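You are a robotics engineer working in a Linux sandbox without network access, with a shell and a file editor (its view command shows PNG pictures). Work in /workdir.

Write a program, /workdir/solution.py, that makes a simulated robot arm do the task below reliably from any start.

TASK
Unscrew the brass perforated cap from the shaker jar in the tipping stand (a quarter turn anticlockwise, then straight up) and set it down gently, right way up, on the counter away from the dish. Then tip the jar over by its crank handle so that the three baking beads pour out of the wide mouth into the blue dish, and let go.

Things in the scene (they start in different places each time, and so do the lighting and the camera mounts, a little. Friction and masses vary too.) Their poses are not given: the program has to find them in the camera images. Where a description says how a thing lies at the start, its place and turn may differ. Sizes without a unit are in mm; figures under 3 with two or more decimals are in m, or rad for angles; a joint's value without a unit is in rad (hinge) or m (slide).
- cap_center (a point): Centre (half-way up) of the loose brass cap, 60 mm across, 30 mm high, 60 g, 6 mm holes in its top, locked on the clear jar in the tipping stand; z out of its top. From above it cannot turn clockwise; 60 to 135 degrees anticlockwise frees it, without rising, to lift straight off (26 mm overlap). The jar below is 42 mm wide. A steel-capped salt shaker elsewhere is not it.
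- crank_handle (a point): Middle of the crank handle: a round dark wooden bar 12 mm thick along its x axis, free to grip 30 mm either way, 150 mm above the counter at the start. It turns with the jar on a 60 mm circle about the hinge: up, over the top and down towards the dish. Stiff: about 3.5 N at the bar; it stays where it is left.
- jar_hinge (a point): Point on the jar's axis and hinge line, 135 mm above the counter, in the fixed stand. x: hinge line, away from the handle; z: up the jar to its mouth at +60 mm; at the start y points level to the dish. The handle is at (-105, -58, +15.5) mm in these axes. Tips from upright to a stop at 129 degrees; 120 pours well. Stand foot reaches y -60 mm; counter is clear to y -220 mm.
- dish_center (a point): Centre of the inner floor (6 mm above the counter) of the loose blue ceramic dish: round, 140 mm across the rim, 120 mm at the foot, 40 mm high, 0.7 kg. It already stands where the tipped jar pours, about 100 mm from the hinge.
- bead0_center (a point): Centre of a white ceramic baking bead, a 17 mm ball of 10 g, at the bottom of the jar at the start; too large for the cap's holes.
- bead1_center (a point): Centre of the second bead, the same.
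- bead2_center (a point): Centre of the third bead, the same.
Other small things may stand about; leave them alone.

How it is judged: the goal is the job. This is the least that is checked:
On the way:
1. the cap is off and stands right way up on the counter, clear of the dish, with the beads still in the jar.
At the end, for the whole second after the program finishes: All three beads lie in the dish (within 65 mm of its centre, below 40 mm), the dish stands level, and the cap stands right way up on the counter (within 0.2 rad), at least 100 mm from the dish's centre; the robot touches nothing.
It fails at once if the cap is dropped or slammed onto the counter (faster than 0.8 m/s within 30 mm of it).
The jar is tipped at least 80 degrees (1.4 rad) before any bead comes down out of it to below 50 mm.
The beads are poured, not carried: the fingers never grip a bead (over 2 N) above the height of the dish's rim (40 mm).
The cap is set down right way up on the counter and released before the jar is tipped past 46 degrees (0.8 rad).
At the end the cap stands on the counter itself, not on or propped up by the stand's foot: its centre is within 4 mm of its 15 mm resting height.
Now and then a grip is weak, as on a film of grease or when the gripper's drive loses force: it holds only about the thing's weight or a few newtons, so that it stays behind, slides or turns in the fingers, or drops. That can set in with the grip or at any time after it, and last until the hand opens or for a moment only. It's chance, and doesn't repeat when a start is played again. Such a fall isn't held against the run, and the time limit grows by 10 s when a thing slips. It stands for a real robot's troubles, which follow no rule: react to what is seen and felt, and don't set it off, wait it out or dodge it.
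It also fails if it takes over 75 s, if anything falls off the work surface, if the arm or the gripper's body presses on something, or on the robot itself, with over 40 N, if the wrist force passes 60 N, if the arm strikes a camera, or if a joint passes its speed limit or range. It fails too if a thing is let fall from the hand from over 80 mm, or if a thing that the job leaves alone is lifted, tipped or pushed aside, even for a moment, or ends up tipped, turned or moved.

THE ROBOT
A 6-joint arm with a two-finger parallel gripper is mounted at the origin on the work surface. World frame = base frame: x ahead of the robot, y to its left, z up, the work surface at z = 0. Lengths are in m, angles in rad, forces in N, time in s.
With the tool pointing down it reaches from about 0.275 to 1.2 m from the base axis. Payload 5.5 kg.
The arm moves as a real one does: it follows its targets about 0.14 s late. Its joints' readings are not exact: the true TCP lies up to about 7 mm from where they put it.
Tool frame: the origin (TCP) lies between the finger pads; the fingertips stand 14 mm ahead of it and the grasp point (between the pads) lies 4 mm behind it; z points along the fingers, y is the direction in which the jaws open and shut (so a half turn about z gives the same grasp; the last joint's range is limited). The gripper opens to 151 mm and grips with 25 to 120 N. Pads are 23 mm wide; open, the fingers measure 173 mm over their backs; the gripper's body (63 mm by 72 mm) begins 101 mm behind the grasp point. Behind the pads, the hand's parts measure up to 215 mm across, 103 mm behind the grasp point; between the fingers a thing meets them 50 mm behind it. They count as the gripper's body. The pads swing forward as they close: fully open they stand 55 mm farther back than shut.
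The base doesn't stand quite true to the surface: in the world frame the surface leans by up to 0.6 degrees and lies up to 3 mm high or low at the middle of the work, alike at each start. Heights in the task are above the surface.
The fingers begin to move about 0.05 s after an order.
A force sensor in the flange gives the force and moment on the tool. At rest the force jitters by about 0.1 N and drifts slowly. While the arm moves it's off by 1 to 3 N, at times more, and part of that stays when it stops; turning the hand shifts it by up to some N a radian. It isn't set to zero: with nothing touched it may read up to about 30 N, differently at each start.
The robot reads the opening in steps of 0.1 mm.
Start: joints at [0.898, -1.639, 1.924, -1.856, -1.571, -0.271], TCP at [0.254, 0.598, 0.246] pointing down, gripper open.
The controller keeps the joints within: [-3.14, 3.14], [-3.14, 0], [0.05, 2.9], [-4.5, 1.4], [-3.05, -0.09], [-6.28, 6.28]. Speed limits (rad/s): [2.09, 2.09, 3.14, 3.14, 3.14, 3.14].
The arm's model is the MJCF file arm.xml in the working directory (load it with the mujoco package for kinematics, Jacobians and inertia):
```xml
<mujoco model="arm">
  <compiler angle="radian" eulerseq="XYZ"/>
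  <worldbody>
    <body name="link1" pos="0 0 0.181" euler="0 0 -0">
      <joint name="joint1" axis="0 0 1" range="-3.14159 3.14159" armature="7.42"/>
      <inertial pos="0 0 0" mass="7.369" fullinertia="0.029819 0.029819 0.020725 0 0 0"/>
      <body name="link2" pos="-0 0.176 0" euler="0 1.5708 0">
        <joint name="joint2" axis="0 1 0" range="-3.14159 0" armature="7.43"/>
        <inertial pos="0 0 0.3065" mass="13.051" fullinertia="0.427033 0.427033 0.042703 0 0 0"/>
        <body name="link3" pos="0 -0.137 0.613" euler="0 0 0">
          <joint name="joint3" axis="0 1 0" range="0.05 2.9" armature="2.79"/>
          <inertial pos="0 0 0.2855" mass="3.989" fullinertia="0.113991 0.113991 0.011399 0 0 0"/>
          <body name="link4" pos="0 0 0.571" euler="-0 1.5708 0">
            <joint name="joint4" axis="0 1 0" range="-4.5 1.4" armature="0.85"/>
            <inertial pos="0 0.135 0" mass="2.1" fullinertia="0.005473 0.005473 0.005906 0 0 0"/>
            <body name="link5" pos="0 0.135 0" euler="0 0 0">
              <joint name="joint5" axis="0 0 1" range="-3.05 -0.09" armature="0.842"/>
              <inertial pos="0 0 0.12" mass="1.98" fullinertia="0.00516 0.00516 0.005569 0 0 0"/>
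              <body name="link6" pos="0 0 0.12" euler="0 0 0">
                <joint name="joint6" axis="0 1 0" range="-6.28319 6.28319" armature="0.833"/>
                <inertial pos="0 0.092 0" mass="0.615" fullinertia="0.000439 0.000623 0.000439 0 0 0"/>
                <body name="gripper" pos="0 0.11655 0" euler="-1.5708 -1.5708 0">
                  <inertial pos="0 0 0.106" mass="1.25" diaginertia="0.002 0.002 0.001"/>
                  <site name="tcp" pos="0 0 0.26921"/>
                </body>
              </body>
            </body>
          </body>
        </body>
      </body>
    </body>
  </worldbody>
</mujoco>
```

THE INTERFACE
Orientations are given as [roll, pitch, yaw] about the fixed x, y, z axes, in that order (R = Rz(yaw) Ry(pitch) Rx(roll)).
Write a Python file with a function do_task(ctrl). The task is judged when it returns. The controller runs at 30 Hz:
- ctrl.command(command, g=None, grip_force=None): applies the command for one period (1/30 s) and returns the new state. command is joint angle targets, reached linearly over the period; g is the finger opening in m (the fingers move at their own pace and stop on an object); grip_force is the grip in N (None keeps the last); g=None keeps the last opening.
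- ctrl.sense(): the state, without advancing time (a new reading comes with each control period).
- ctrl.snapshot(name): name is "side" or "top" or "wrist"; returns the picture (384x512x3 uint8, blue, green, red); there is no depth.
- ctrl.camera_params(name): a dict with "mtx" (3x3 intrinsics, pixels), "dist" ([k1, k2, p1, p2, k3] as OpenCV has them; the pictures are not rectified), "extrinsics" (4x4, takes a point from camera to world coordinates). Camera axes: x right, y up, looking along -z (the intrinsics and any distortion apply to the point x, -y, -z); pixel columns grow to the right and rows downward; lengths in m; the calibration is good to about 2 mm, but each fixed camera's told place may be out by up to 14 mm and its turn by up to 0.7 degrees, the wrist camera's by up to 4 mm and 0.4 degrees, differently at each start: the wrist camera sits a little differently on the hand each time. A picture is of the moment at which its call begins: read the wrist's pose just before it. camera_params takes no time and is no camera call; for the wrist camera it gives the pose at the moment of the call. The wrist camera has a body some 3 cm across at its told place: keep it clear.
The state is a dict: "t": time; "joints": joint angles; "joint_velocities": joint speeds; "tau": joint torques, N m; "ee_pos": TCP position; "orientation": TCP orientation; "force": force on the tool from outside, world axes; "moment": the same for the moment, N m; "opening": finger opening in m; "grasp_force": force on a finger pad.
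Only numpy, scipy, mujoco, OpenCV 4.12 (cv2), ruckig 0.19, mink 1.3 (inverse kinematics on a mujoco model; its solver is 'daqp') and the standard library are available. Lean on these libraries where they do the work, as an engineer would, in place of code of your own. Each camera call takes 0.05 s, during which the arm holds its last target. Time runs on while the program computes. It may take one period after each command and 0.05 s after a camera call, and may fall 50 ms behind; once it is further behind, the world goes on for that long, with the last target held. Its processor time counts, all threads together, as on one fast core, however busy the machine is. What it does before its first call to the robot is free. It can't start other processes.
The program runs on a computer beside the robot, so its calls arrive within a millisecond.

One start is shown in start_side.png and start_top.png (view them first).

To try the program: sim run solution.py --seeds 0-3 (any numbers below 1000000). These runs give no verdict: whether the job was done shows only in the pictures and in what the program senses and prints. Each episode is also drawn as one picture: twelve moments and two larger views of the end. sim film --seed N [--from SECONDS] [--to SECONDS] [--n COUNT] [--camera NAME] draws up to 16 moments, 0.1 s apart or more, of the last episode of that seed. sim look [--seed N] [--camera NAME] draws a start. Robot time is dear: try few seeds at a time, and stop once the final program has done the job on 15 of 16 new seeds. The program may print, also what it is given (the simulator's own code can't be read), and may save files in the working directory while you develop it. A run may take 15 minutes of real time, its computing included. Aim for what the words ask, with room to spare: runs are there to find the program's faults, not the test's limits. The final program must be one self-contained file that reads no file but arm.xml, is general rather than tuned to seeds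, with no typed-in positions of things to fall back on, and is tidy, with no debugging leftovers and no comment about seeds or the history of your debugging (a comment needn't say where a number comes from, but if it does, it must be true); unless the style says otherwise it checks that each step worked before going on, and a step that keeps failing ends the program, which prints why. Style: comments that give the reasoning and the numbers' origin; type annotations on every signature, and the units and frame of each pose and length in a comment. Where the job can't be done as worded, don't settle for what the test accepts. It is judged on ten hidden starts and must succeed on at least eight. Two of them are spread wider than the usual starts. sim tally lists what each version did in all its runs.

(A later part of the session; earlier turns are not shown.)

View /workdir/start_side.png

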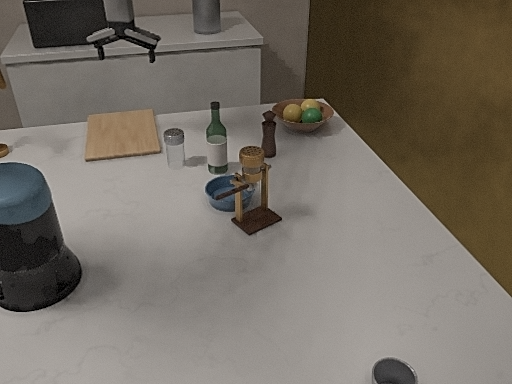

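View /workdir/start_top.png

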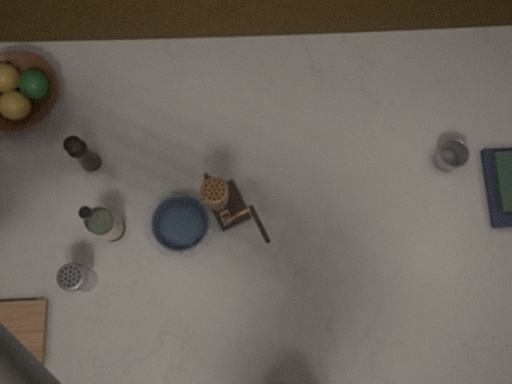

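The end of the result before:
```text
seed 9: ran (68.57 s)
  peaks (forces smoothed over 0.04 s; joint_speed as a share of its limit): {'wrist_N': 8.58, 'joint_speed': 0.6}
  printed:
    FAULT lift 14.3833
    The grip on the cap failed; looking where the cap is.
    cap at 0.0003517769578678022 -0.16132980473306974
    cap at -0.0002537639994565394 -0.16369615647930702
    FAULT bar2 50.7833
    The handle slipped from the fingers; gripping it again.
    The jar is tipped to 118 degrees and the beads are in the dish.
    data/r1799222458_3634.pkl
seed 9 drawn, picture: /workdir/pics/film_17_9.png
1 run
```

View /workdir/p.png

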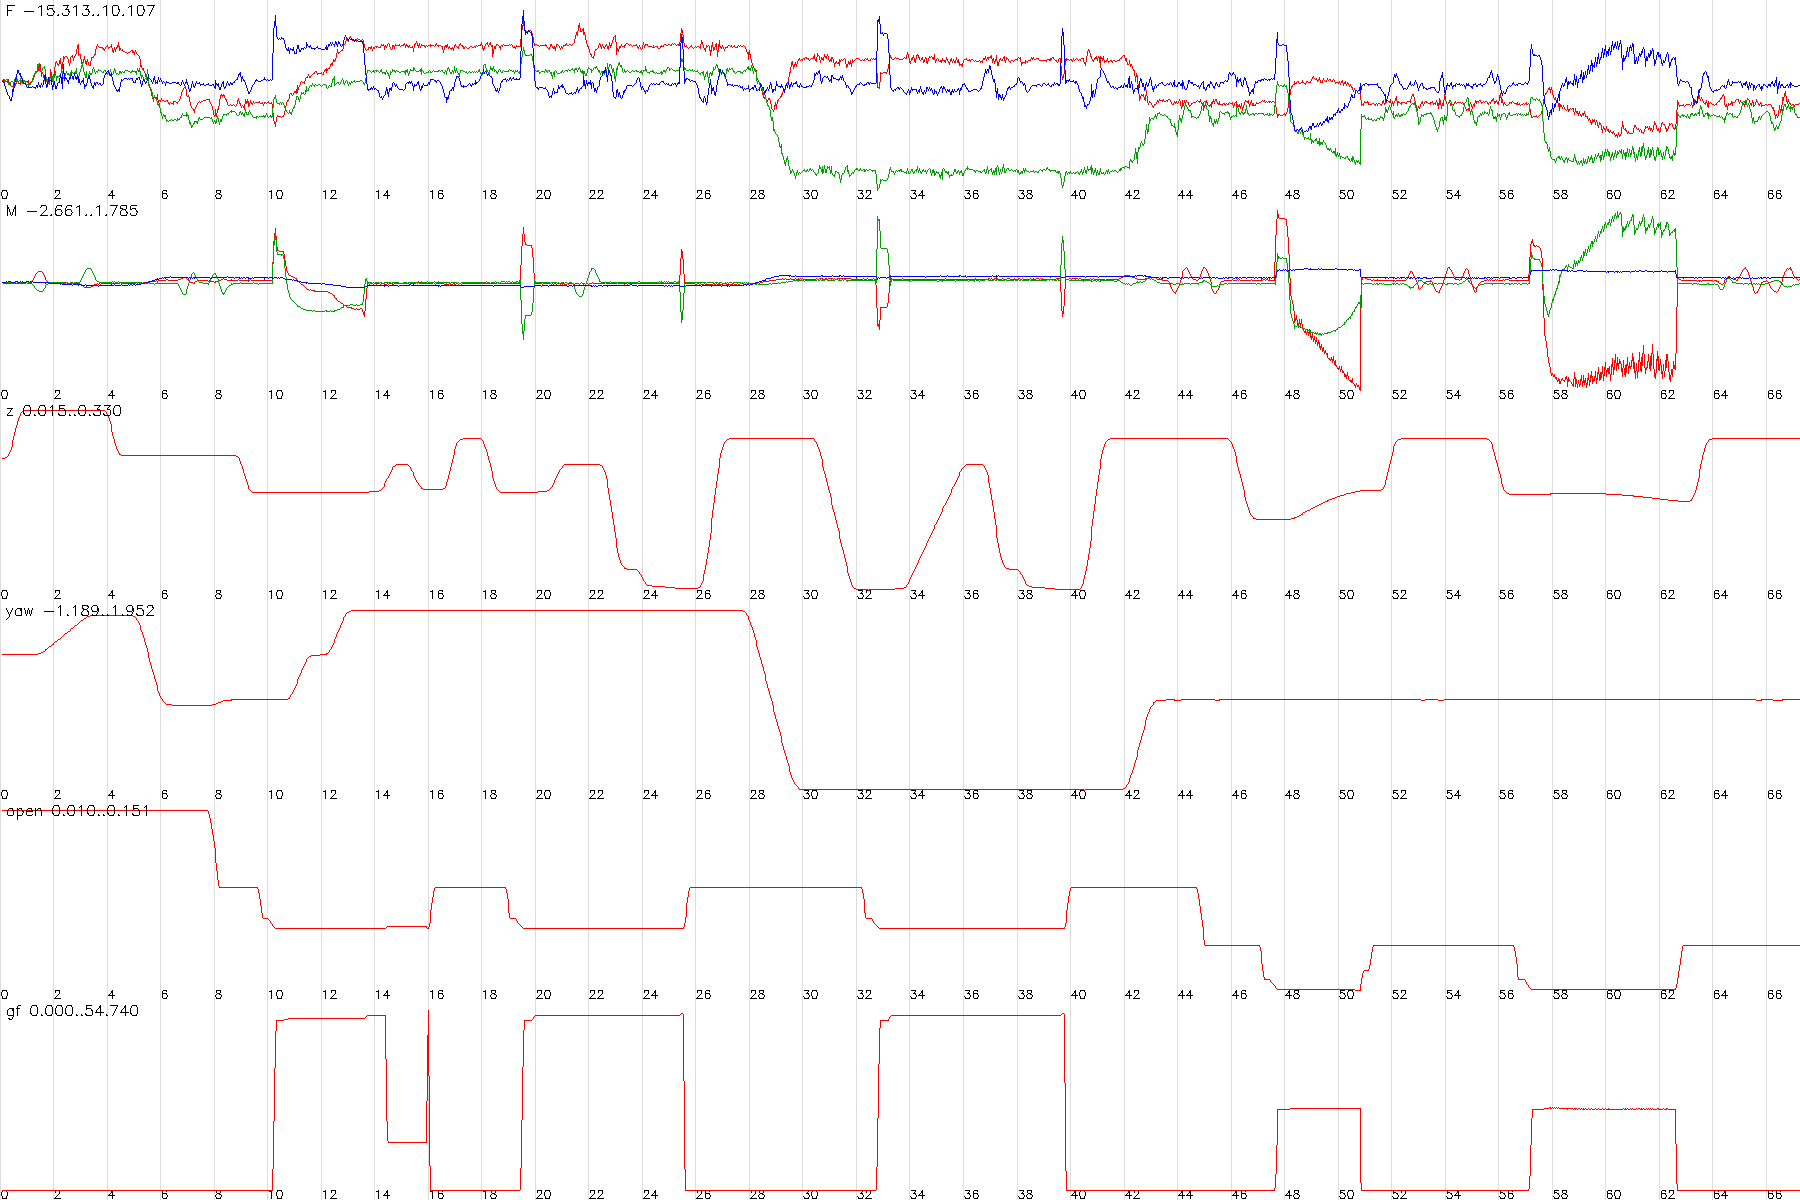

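```bash
cd /workdir; awk 'length>110' solution.py; grep -n "DBG\|seed" solution.py; sim run solution.py --seeds 1000-1007
```

```text
seed 1000: ran (40.65 s)
  peaks (forces smoothed over 0.04 s; joint_speed as a share of its limit): {'wrist_N': 9.06, 'joint_speed': 0.61}
  printed:
    The jar is tipped to 120 degrees and the beads are in the dish.
seed 1001: ran (51.1 s)
  peaks (forces smoothed over 0.04 s; joint_speed as a share of its limit): {'wrist_N': 14.16, 'joint_speed': 0.57}
  printed:
    The grip on the cap failed; looking where the cap is.
    The grip on the cap failed; looking where the cap is.
    The jar is tipped to 119 degrees and the beads are in the dish.
seed 1002: ran (40.75 s)
  peaks (forces smoothed over 0.04 s; joint_speed as a share of its limit): {'wrist_N': 11.07, 'joint_speed': 0.62}
  printed:
    The jar is tipped to 120 degrees and the beads are in the dish.
seed 1003: ran (41.15 s)
  peaks (forces smoothed over 0.04 s; joint_speed as a share of its limit): {'wrist_N': 9.22, 'joint_speed': 0.57}
  printed:
    The jar is tipped to 120 degrees and the beads are in the dish.
seed 1004: ran (40.98 s)
  peaks (forces smoothed over 0.04 s; joint_speed as a share of its limit): {'wrist_N': 9.41, 'joint_speed': 0.58}
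  printed:
    The jar is tipped to 119 degrees and the beads are in the dish.
seed 1005: ran (40.85 s)
  peaks (forces smoothed over 0.04 s; joint_speed as a share of its limit): {'wrist_N': 8.73, 'joint_speed': 0.59}
  printed:
    The jar is tipped to 120 degrees and the beads are in the dish.
seed 1006: ran (40.85 s)
  peaks (forces smoothed over 0.04 s; joint_speed as a share of its limit): {'wrist_N': 9.87, 'joint_speed': 0.62}
  printed:
    The jar is tipped to 120 degrees and the beads are in the dish.
seed 1007: ran (40.75 s)
  peaks (forces smoothed over 0.04 s; joint_speed as a share of its limit): {'wrist_N': 11.94, 'joint_speed': 0.65}
  printed:
    The jar is tipped to 120 degrees and the beads are in the dish.
seed 1000 drawn, picture: /workdir/pics/film_25_1000.png
seed 1001 drawn, picture: /workdir/pics/film_25_1001.png
seed 1002 drawn, picture: /workdir/pics/film_25_1002.png
seed 1003 drawn, picture: /workdir/pics/film_25_1003.png
seed 1004 drawn, picture: /workdir/pics/film_25_1004.png
seed 1005 drawn, picture: /workdir/pics/film_25_1005.png
seed 1006 drawn, picture: /workdir/pics/film_25_1006.png
seed 1007 drawn, picture: /workdir/pics/film_25_1007.png
8 run
```

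```bash
cd /workdir; sim film --seed 1001 --from 10 --to 30 --n 16 --camera wrist; sim run solution.py --seeds 1008-1015
```

```text
picture: /workdir/pics/part_1_1001.png
seed 1008: ran (42.05 s)
  peaks (forces smoothed over 0.04 s; joint_speed as a share of its limit): {'wrist_N': 8.94, 'joint_speed': 0.57}
  printed:
    The grip on the cap failed; looking where the cap is.
    The jar is tipped to 121 degrees and the beads are in the dish.
seed 1009: ran (45.28 s)
  peaks (forces smoothed over 0.04 s; joint_speed as a share of its limit): {'wrist_N': 14.73, 'joint_speed': 0.6}
  printed:
    The grip on the cap failed; looking where the cap is.
    The jar is tipped to 120 degrees and the beads are in the dish.
seed 1010: ran (45.72 s)
  peaks (forces smoothed over 0.04 s; joint_speed as a share of its limit): {'wrist_N': 10.79, 'joint_speed': 0.57}
  printed:
    The grip on the cap failed; looking where the cap is.
    The jar is tipped to 120 degrees and the beads are in the dish.
seed 1011: ran (40.65 s)
  peaks (forces smoothed over 0.04 s; joint_speed as a share of its limit): {'wrist_N': 16.48, 'joint_speed': 0.68}
  printed:
    The jar is tipped to 120 degrees and the beads are in the dish.
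seed 1012: ran (40.85 s)
  peaks (forces smoothed over 0.04 s; joint_speed as a share of its limit): {'wrist_N': 11.43, 'joint_speed': 0.58}
  printed:
    The jar is tipped to 120 degrees and the beads are in the dish.
seed 1013: ran (40.98 s)
  peaks (forces smoothed over 0.04 s; joint_speed as a share of its limit): {'wrist_N': 8.64, 'joint_speed': 0.57}
  printed:
    The jar is tipped to 119 degrees and the beads are in the dish.
seed 1014: ran (40.55 s)
  peaks (forces smoothed over 0.04 s; joint_speed as a share of its limit): {'wrist_N': 12.56, 'joint_speed': 0.57}
  printed:
    The jar is tipped to 120 degrees and the beads are in the dish.
seed 1015: ran (49.38 s)
  peaks (forces smoothed over 0.04 s; joint_speed as a share of its limit): {'wrist_N': 15.3, 'joint_speed': 0.58}
  printed:
    The grip on the cap failed; looking where the cap is.
    The grip on the cap failed; looking where the cap is.
    The jar is tipped to 120 degrees and the beads are in the dish.
seed 1008 drawn, picture: /workdir/pics/film_33_1008.png
seed 1009 drawn, picture: /workdir/pics/film_33_1009.png
seed 1010 drawn, picture: /workdir/pics/film_33_1010.png
seed 1011 drawn, picture: /workdir/pics/film_33_1011.png
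seed 1012 drawn, picture: /workdir/pics/film_33_1012.png
seed 1013 drawn, picture: /workdir/pics/film_33_1013.png
seed 1014 drawn, picture: /workdir/pics/film_33_1014.png
seed 1015 drawn, picture: /workdir/pics/film_33_1015.png
8 run
```

```bash
cd /workdir; python -c "
import cv2,glob,numpy as np
T=[]
for s in range(1000,1016):
    im=cv2.imread(glob.glob(f'pics/film_*_{s}.png')[0])[675:975,130:600].copy(); cv2.putText(im,str(s),(5,290),0,.7,(0,255,255),2); T.append(im)
cv2.imwrite('m.png',np.vstack([np.hstack(T[i:i+4]) for i in range(0,16,4)]))"
sim film --seed 1008 --from 14 --to 21.5 --n 16 --camera wrist;  sim film --seed 1015 --from 9 --to 28 --n 16 --camera wrist; sim film --seed 1009 --from 9 --to 24 --n 16 --camera wrist; sim film --seed 1010 --from 9 --to 24 --n 16 --camera wrist; sim tally solution.py
```

View /workdir/m.png

View /workdir/pics/part_1_1001.png

```text
picture: /workdir/pics/part_2_1008.png
picture: /workdir/pics/part_3_1015.png
picture: /workdir/pics/part_4_1009.png
picture: /workdir/pics/part_5_1010.png
version 1, probe.py: 1 runs, on seeds 0; peak wrist force 0 N, highest fall 0 mm, largest shift of a thing to be left alone 0 mm
version 2, probe.py: 3 runs, on seeds 0,6-7; peak wrist force 2 N, highest fall 0 mm, largest shift of a thing to be left alone 0 mm
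version 3, dev.py: 1 runs, on seeds 0; peak wrist force 24 N, highest fall 112 mm, largest shift of a thing to be left alone 0 mm
version 4, dev.py: 6 runs, on seeds 1-6; peak wrist force 12 N, highest fall 111 mm, largest shift of a thing to be left alone 0 mm
version 5, inj1.py: 1 runs, on seeds 7; peak wrist force 15 N, highest fall 93 mm, largest shift of a thing to be left alone 0 mm
version 6, inj2.py: 1 runs, on seeds 8; peak wrist force 8 N, highest fall 176 mm, largest shift of a thing to be left alone 0 mm
version 7, dev.py: 3 runs, on seeds 222,242,296; peak wrist force 11 N, highest fall 111 mm, largest shift of a thing to be left alone 0 mm
version 8, inj3.py: 1 runs, on seeds 9; peak wrist force 9 N, highest fall 95 mm, largest shift of a thing to be left alone 0 mm
version 9, solution.py as it stands: 16 runs, on seeds 1000-1015; peak wrist force 16 N, highest fall 120 mm, largest shift of a thing to be left alone 0 mm
```

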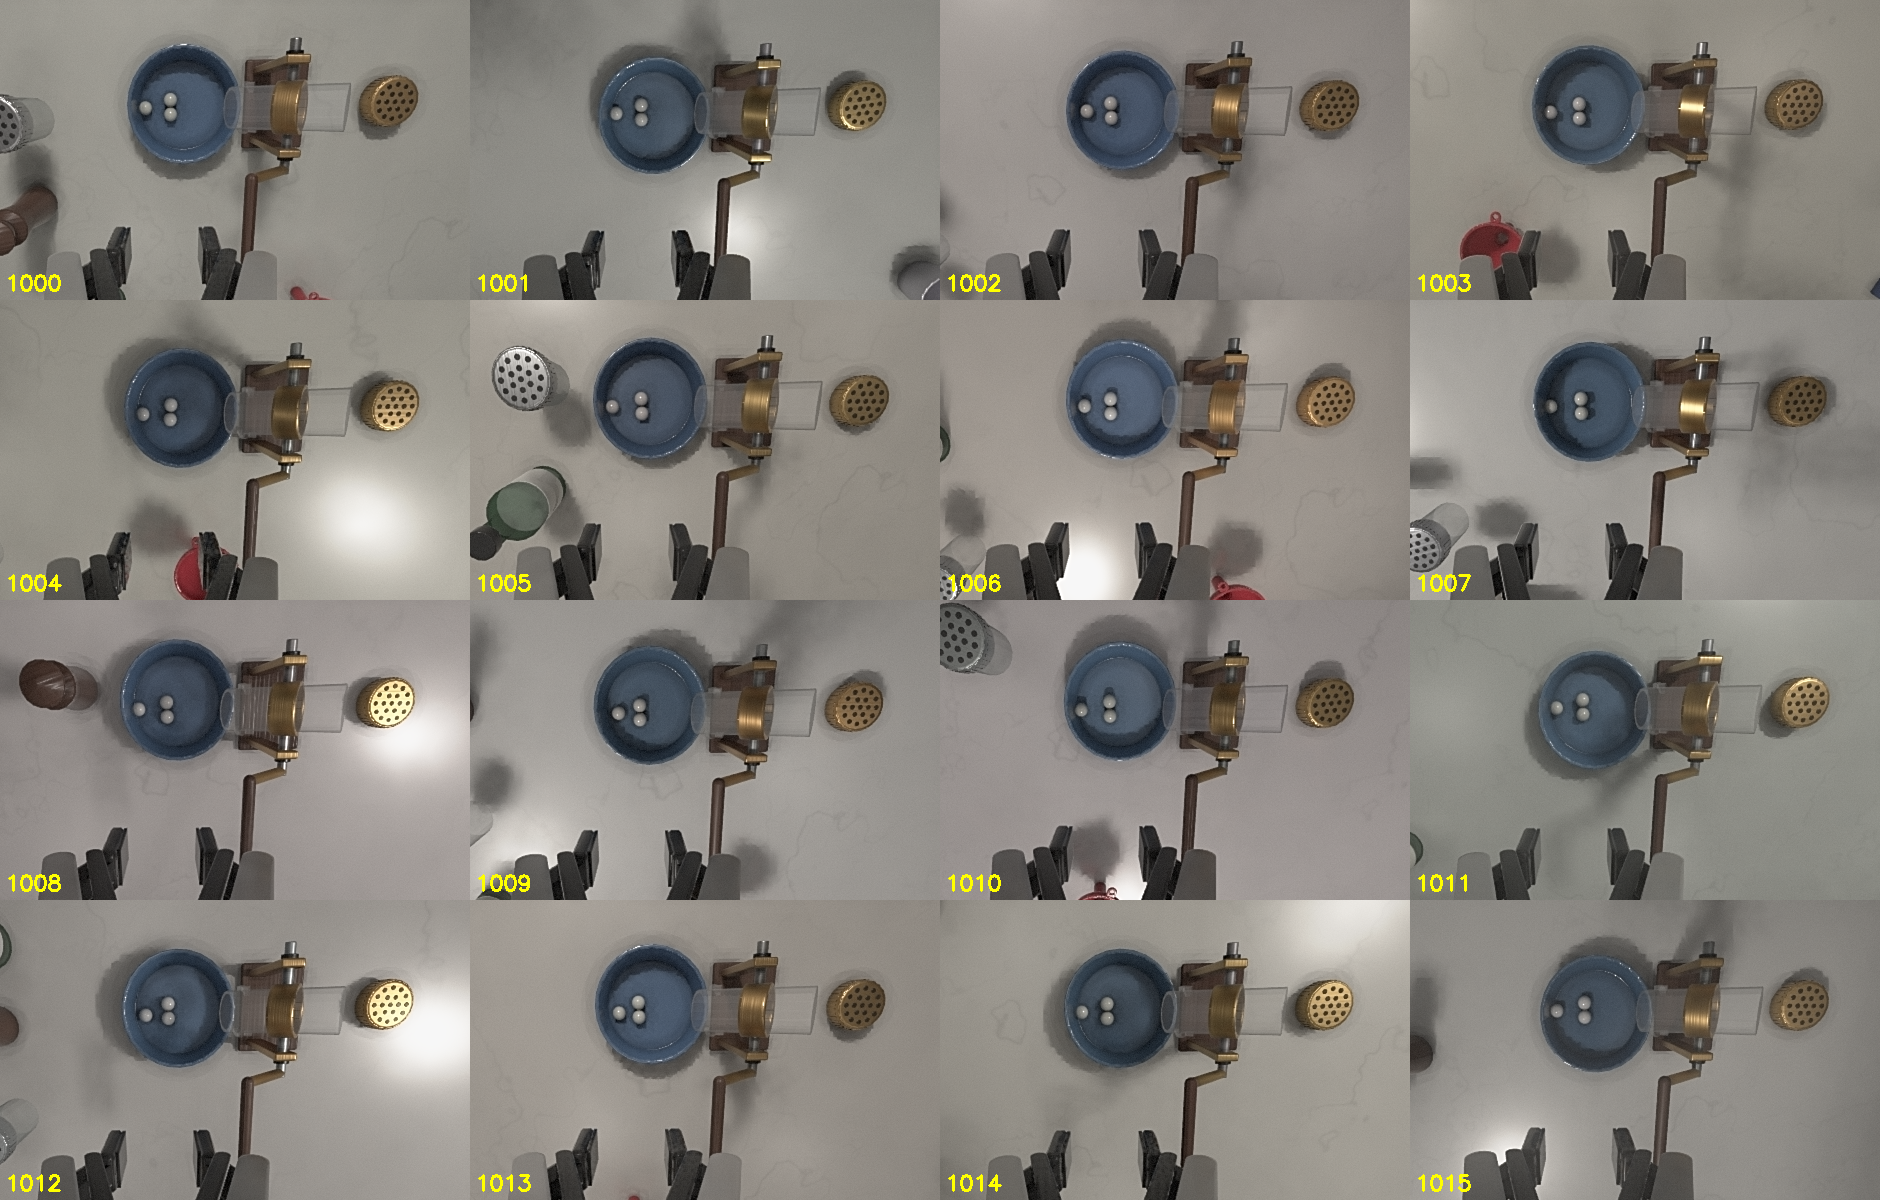

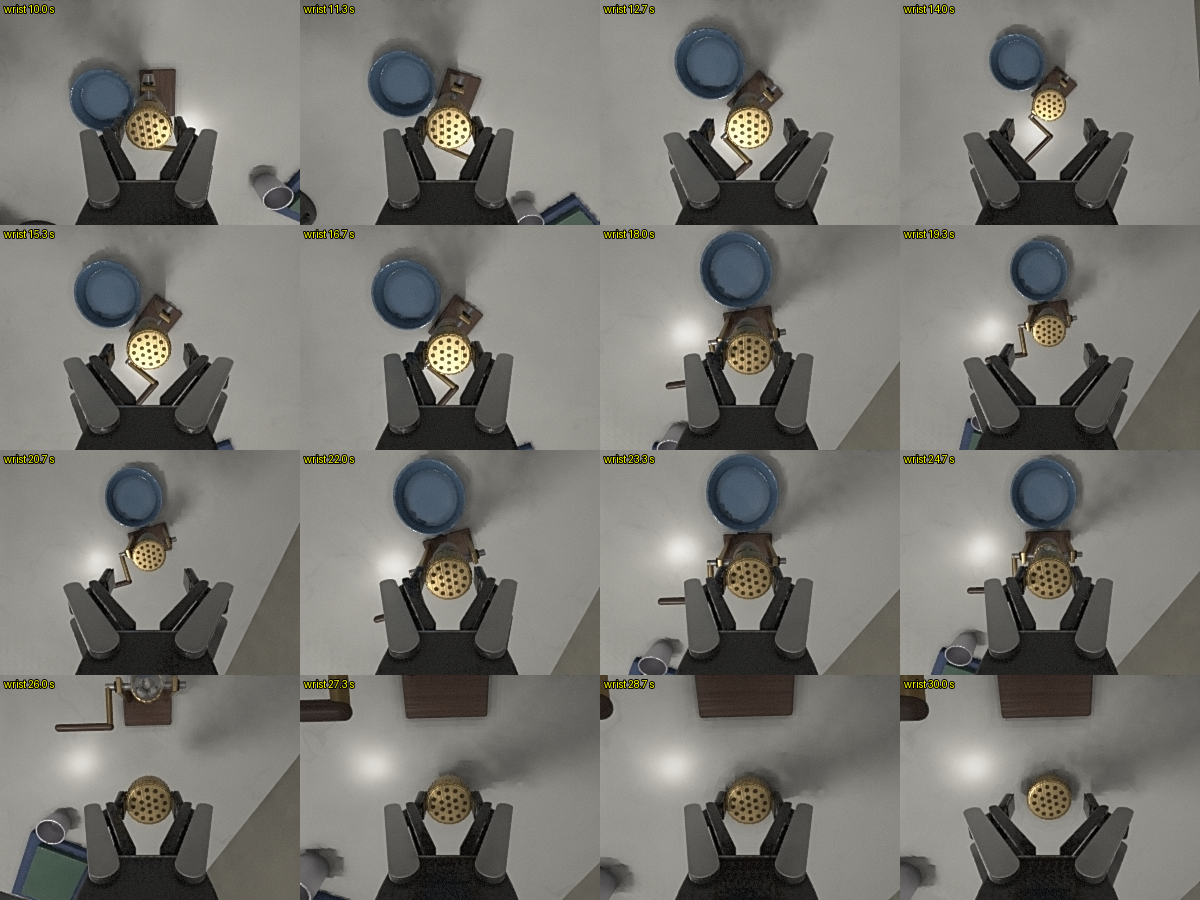

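```bash
cd /workdir; python -c "
import cv2,numpy as np
T=[cv2.imread('pics/'+n+'.png') for n in ('part_2_1008','part_3_1015','part_4_1009','part_5_1010')]
cv2.imwrite('m.png',np.vstack([np.hstack(T[:2]),np.hstack(T[2:])]))"
```

View /workdir/m.png

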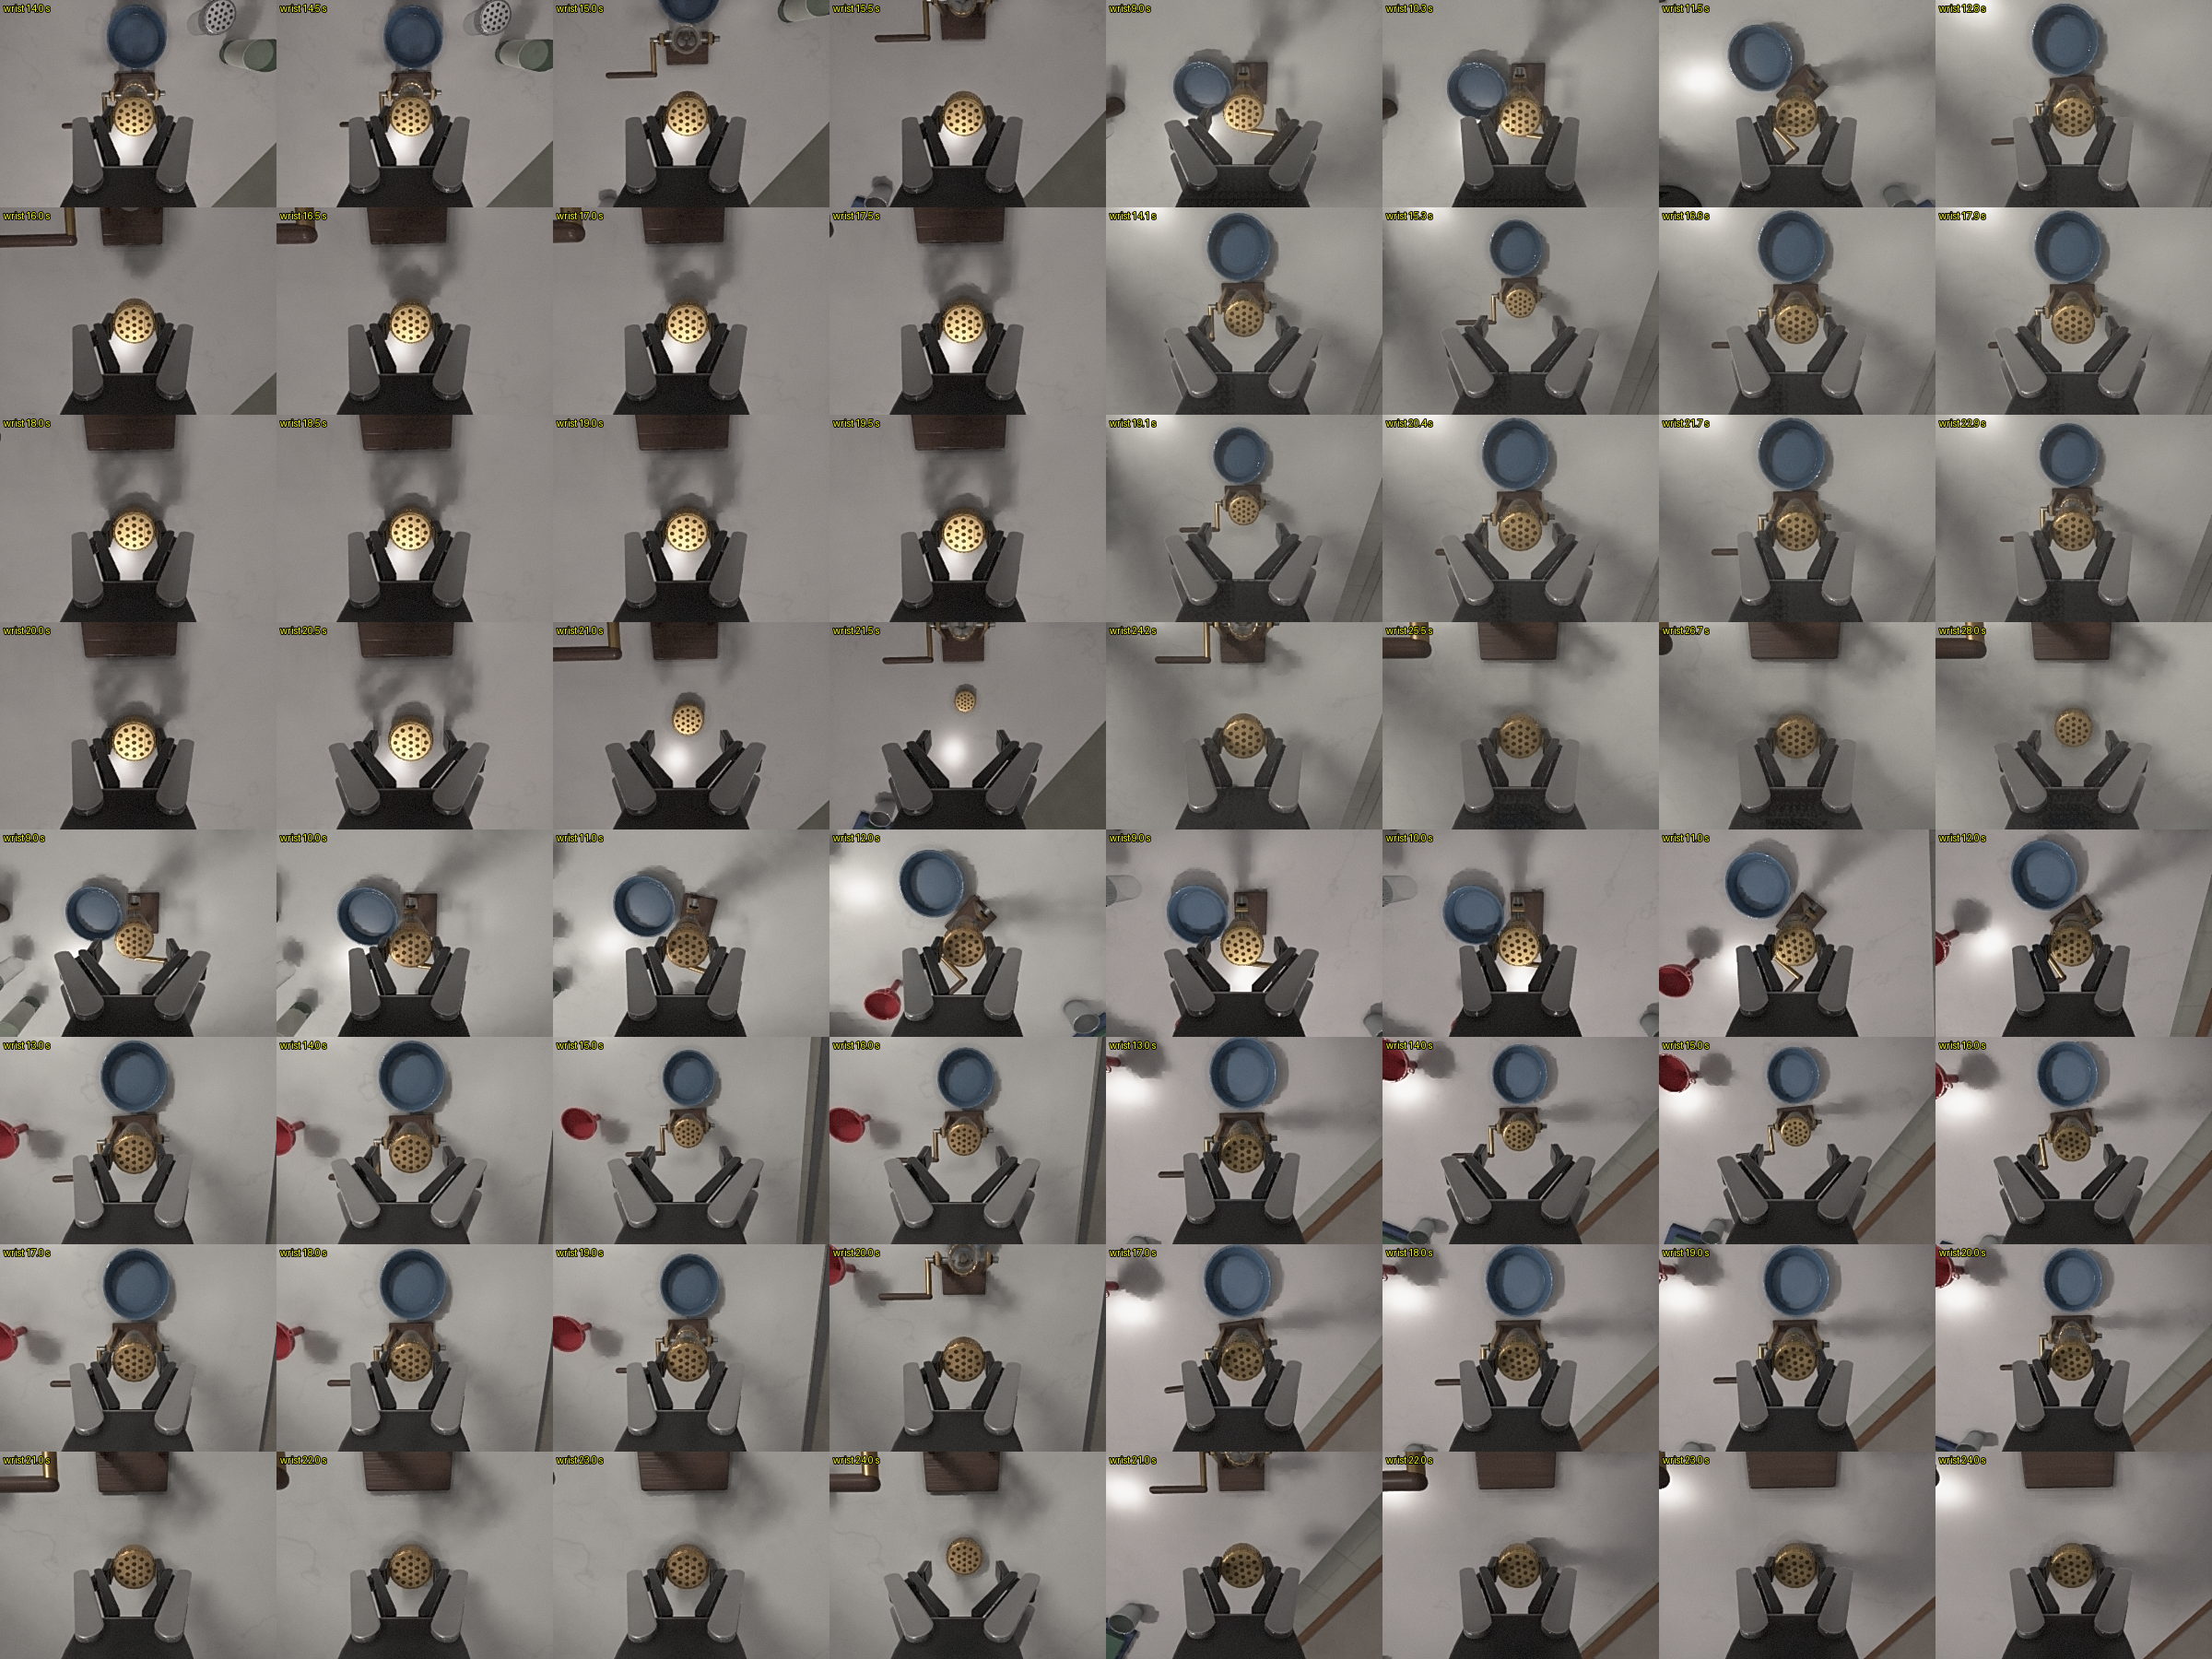

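```bash
cd /workdir; rm -rf an.py dev.py inj?.py inject.txt wrap.txt offl.py plot.py probe.py tmpsol.py looks data m.png m2.png p.png w0.png __pycache__; ls; sim tally solution.py | tail -1
```

```text
arm.xml
pics
solution.py
start_side.png
start_top.png
version 9, solution.py as it stands: 16 runs, on seeds 1000-1015; peak wrist force 16 N, highest fall 120 mm, largest shift of a thing to be left alone 0 mm
```

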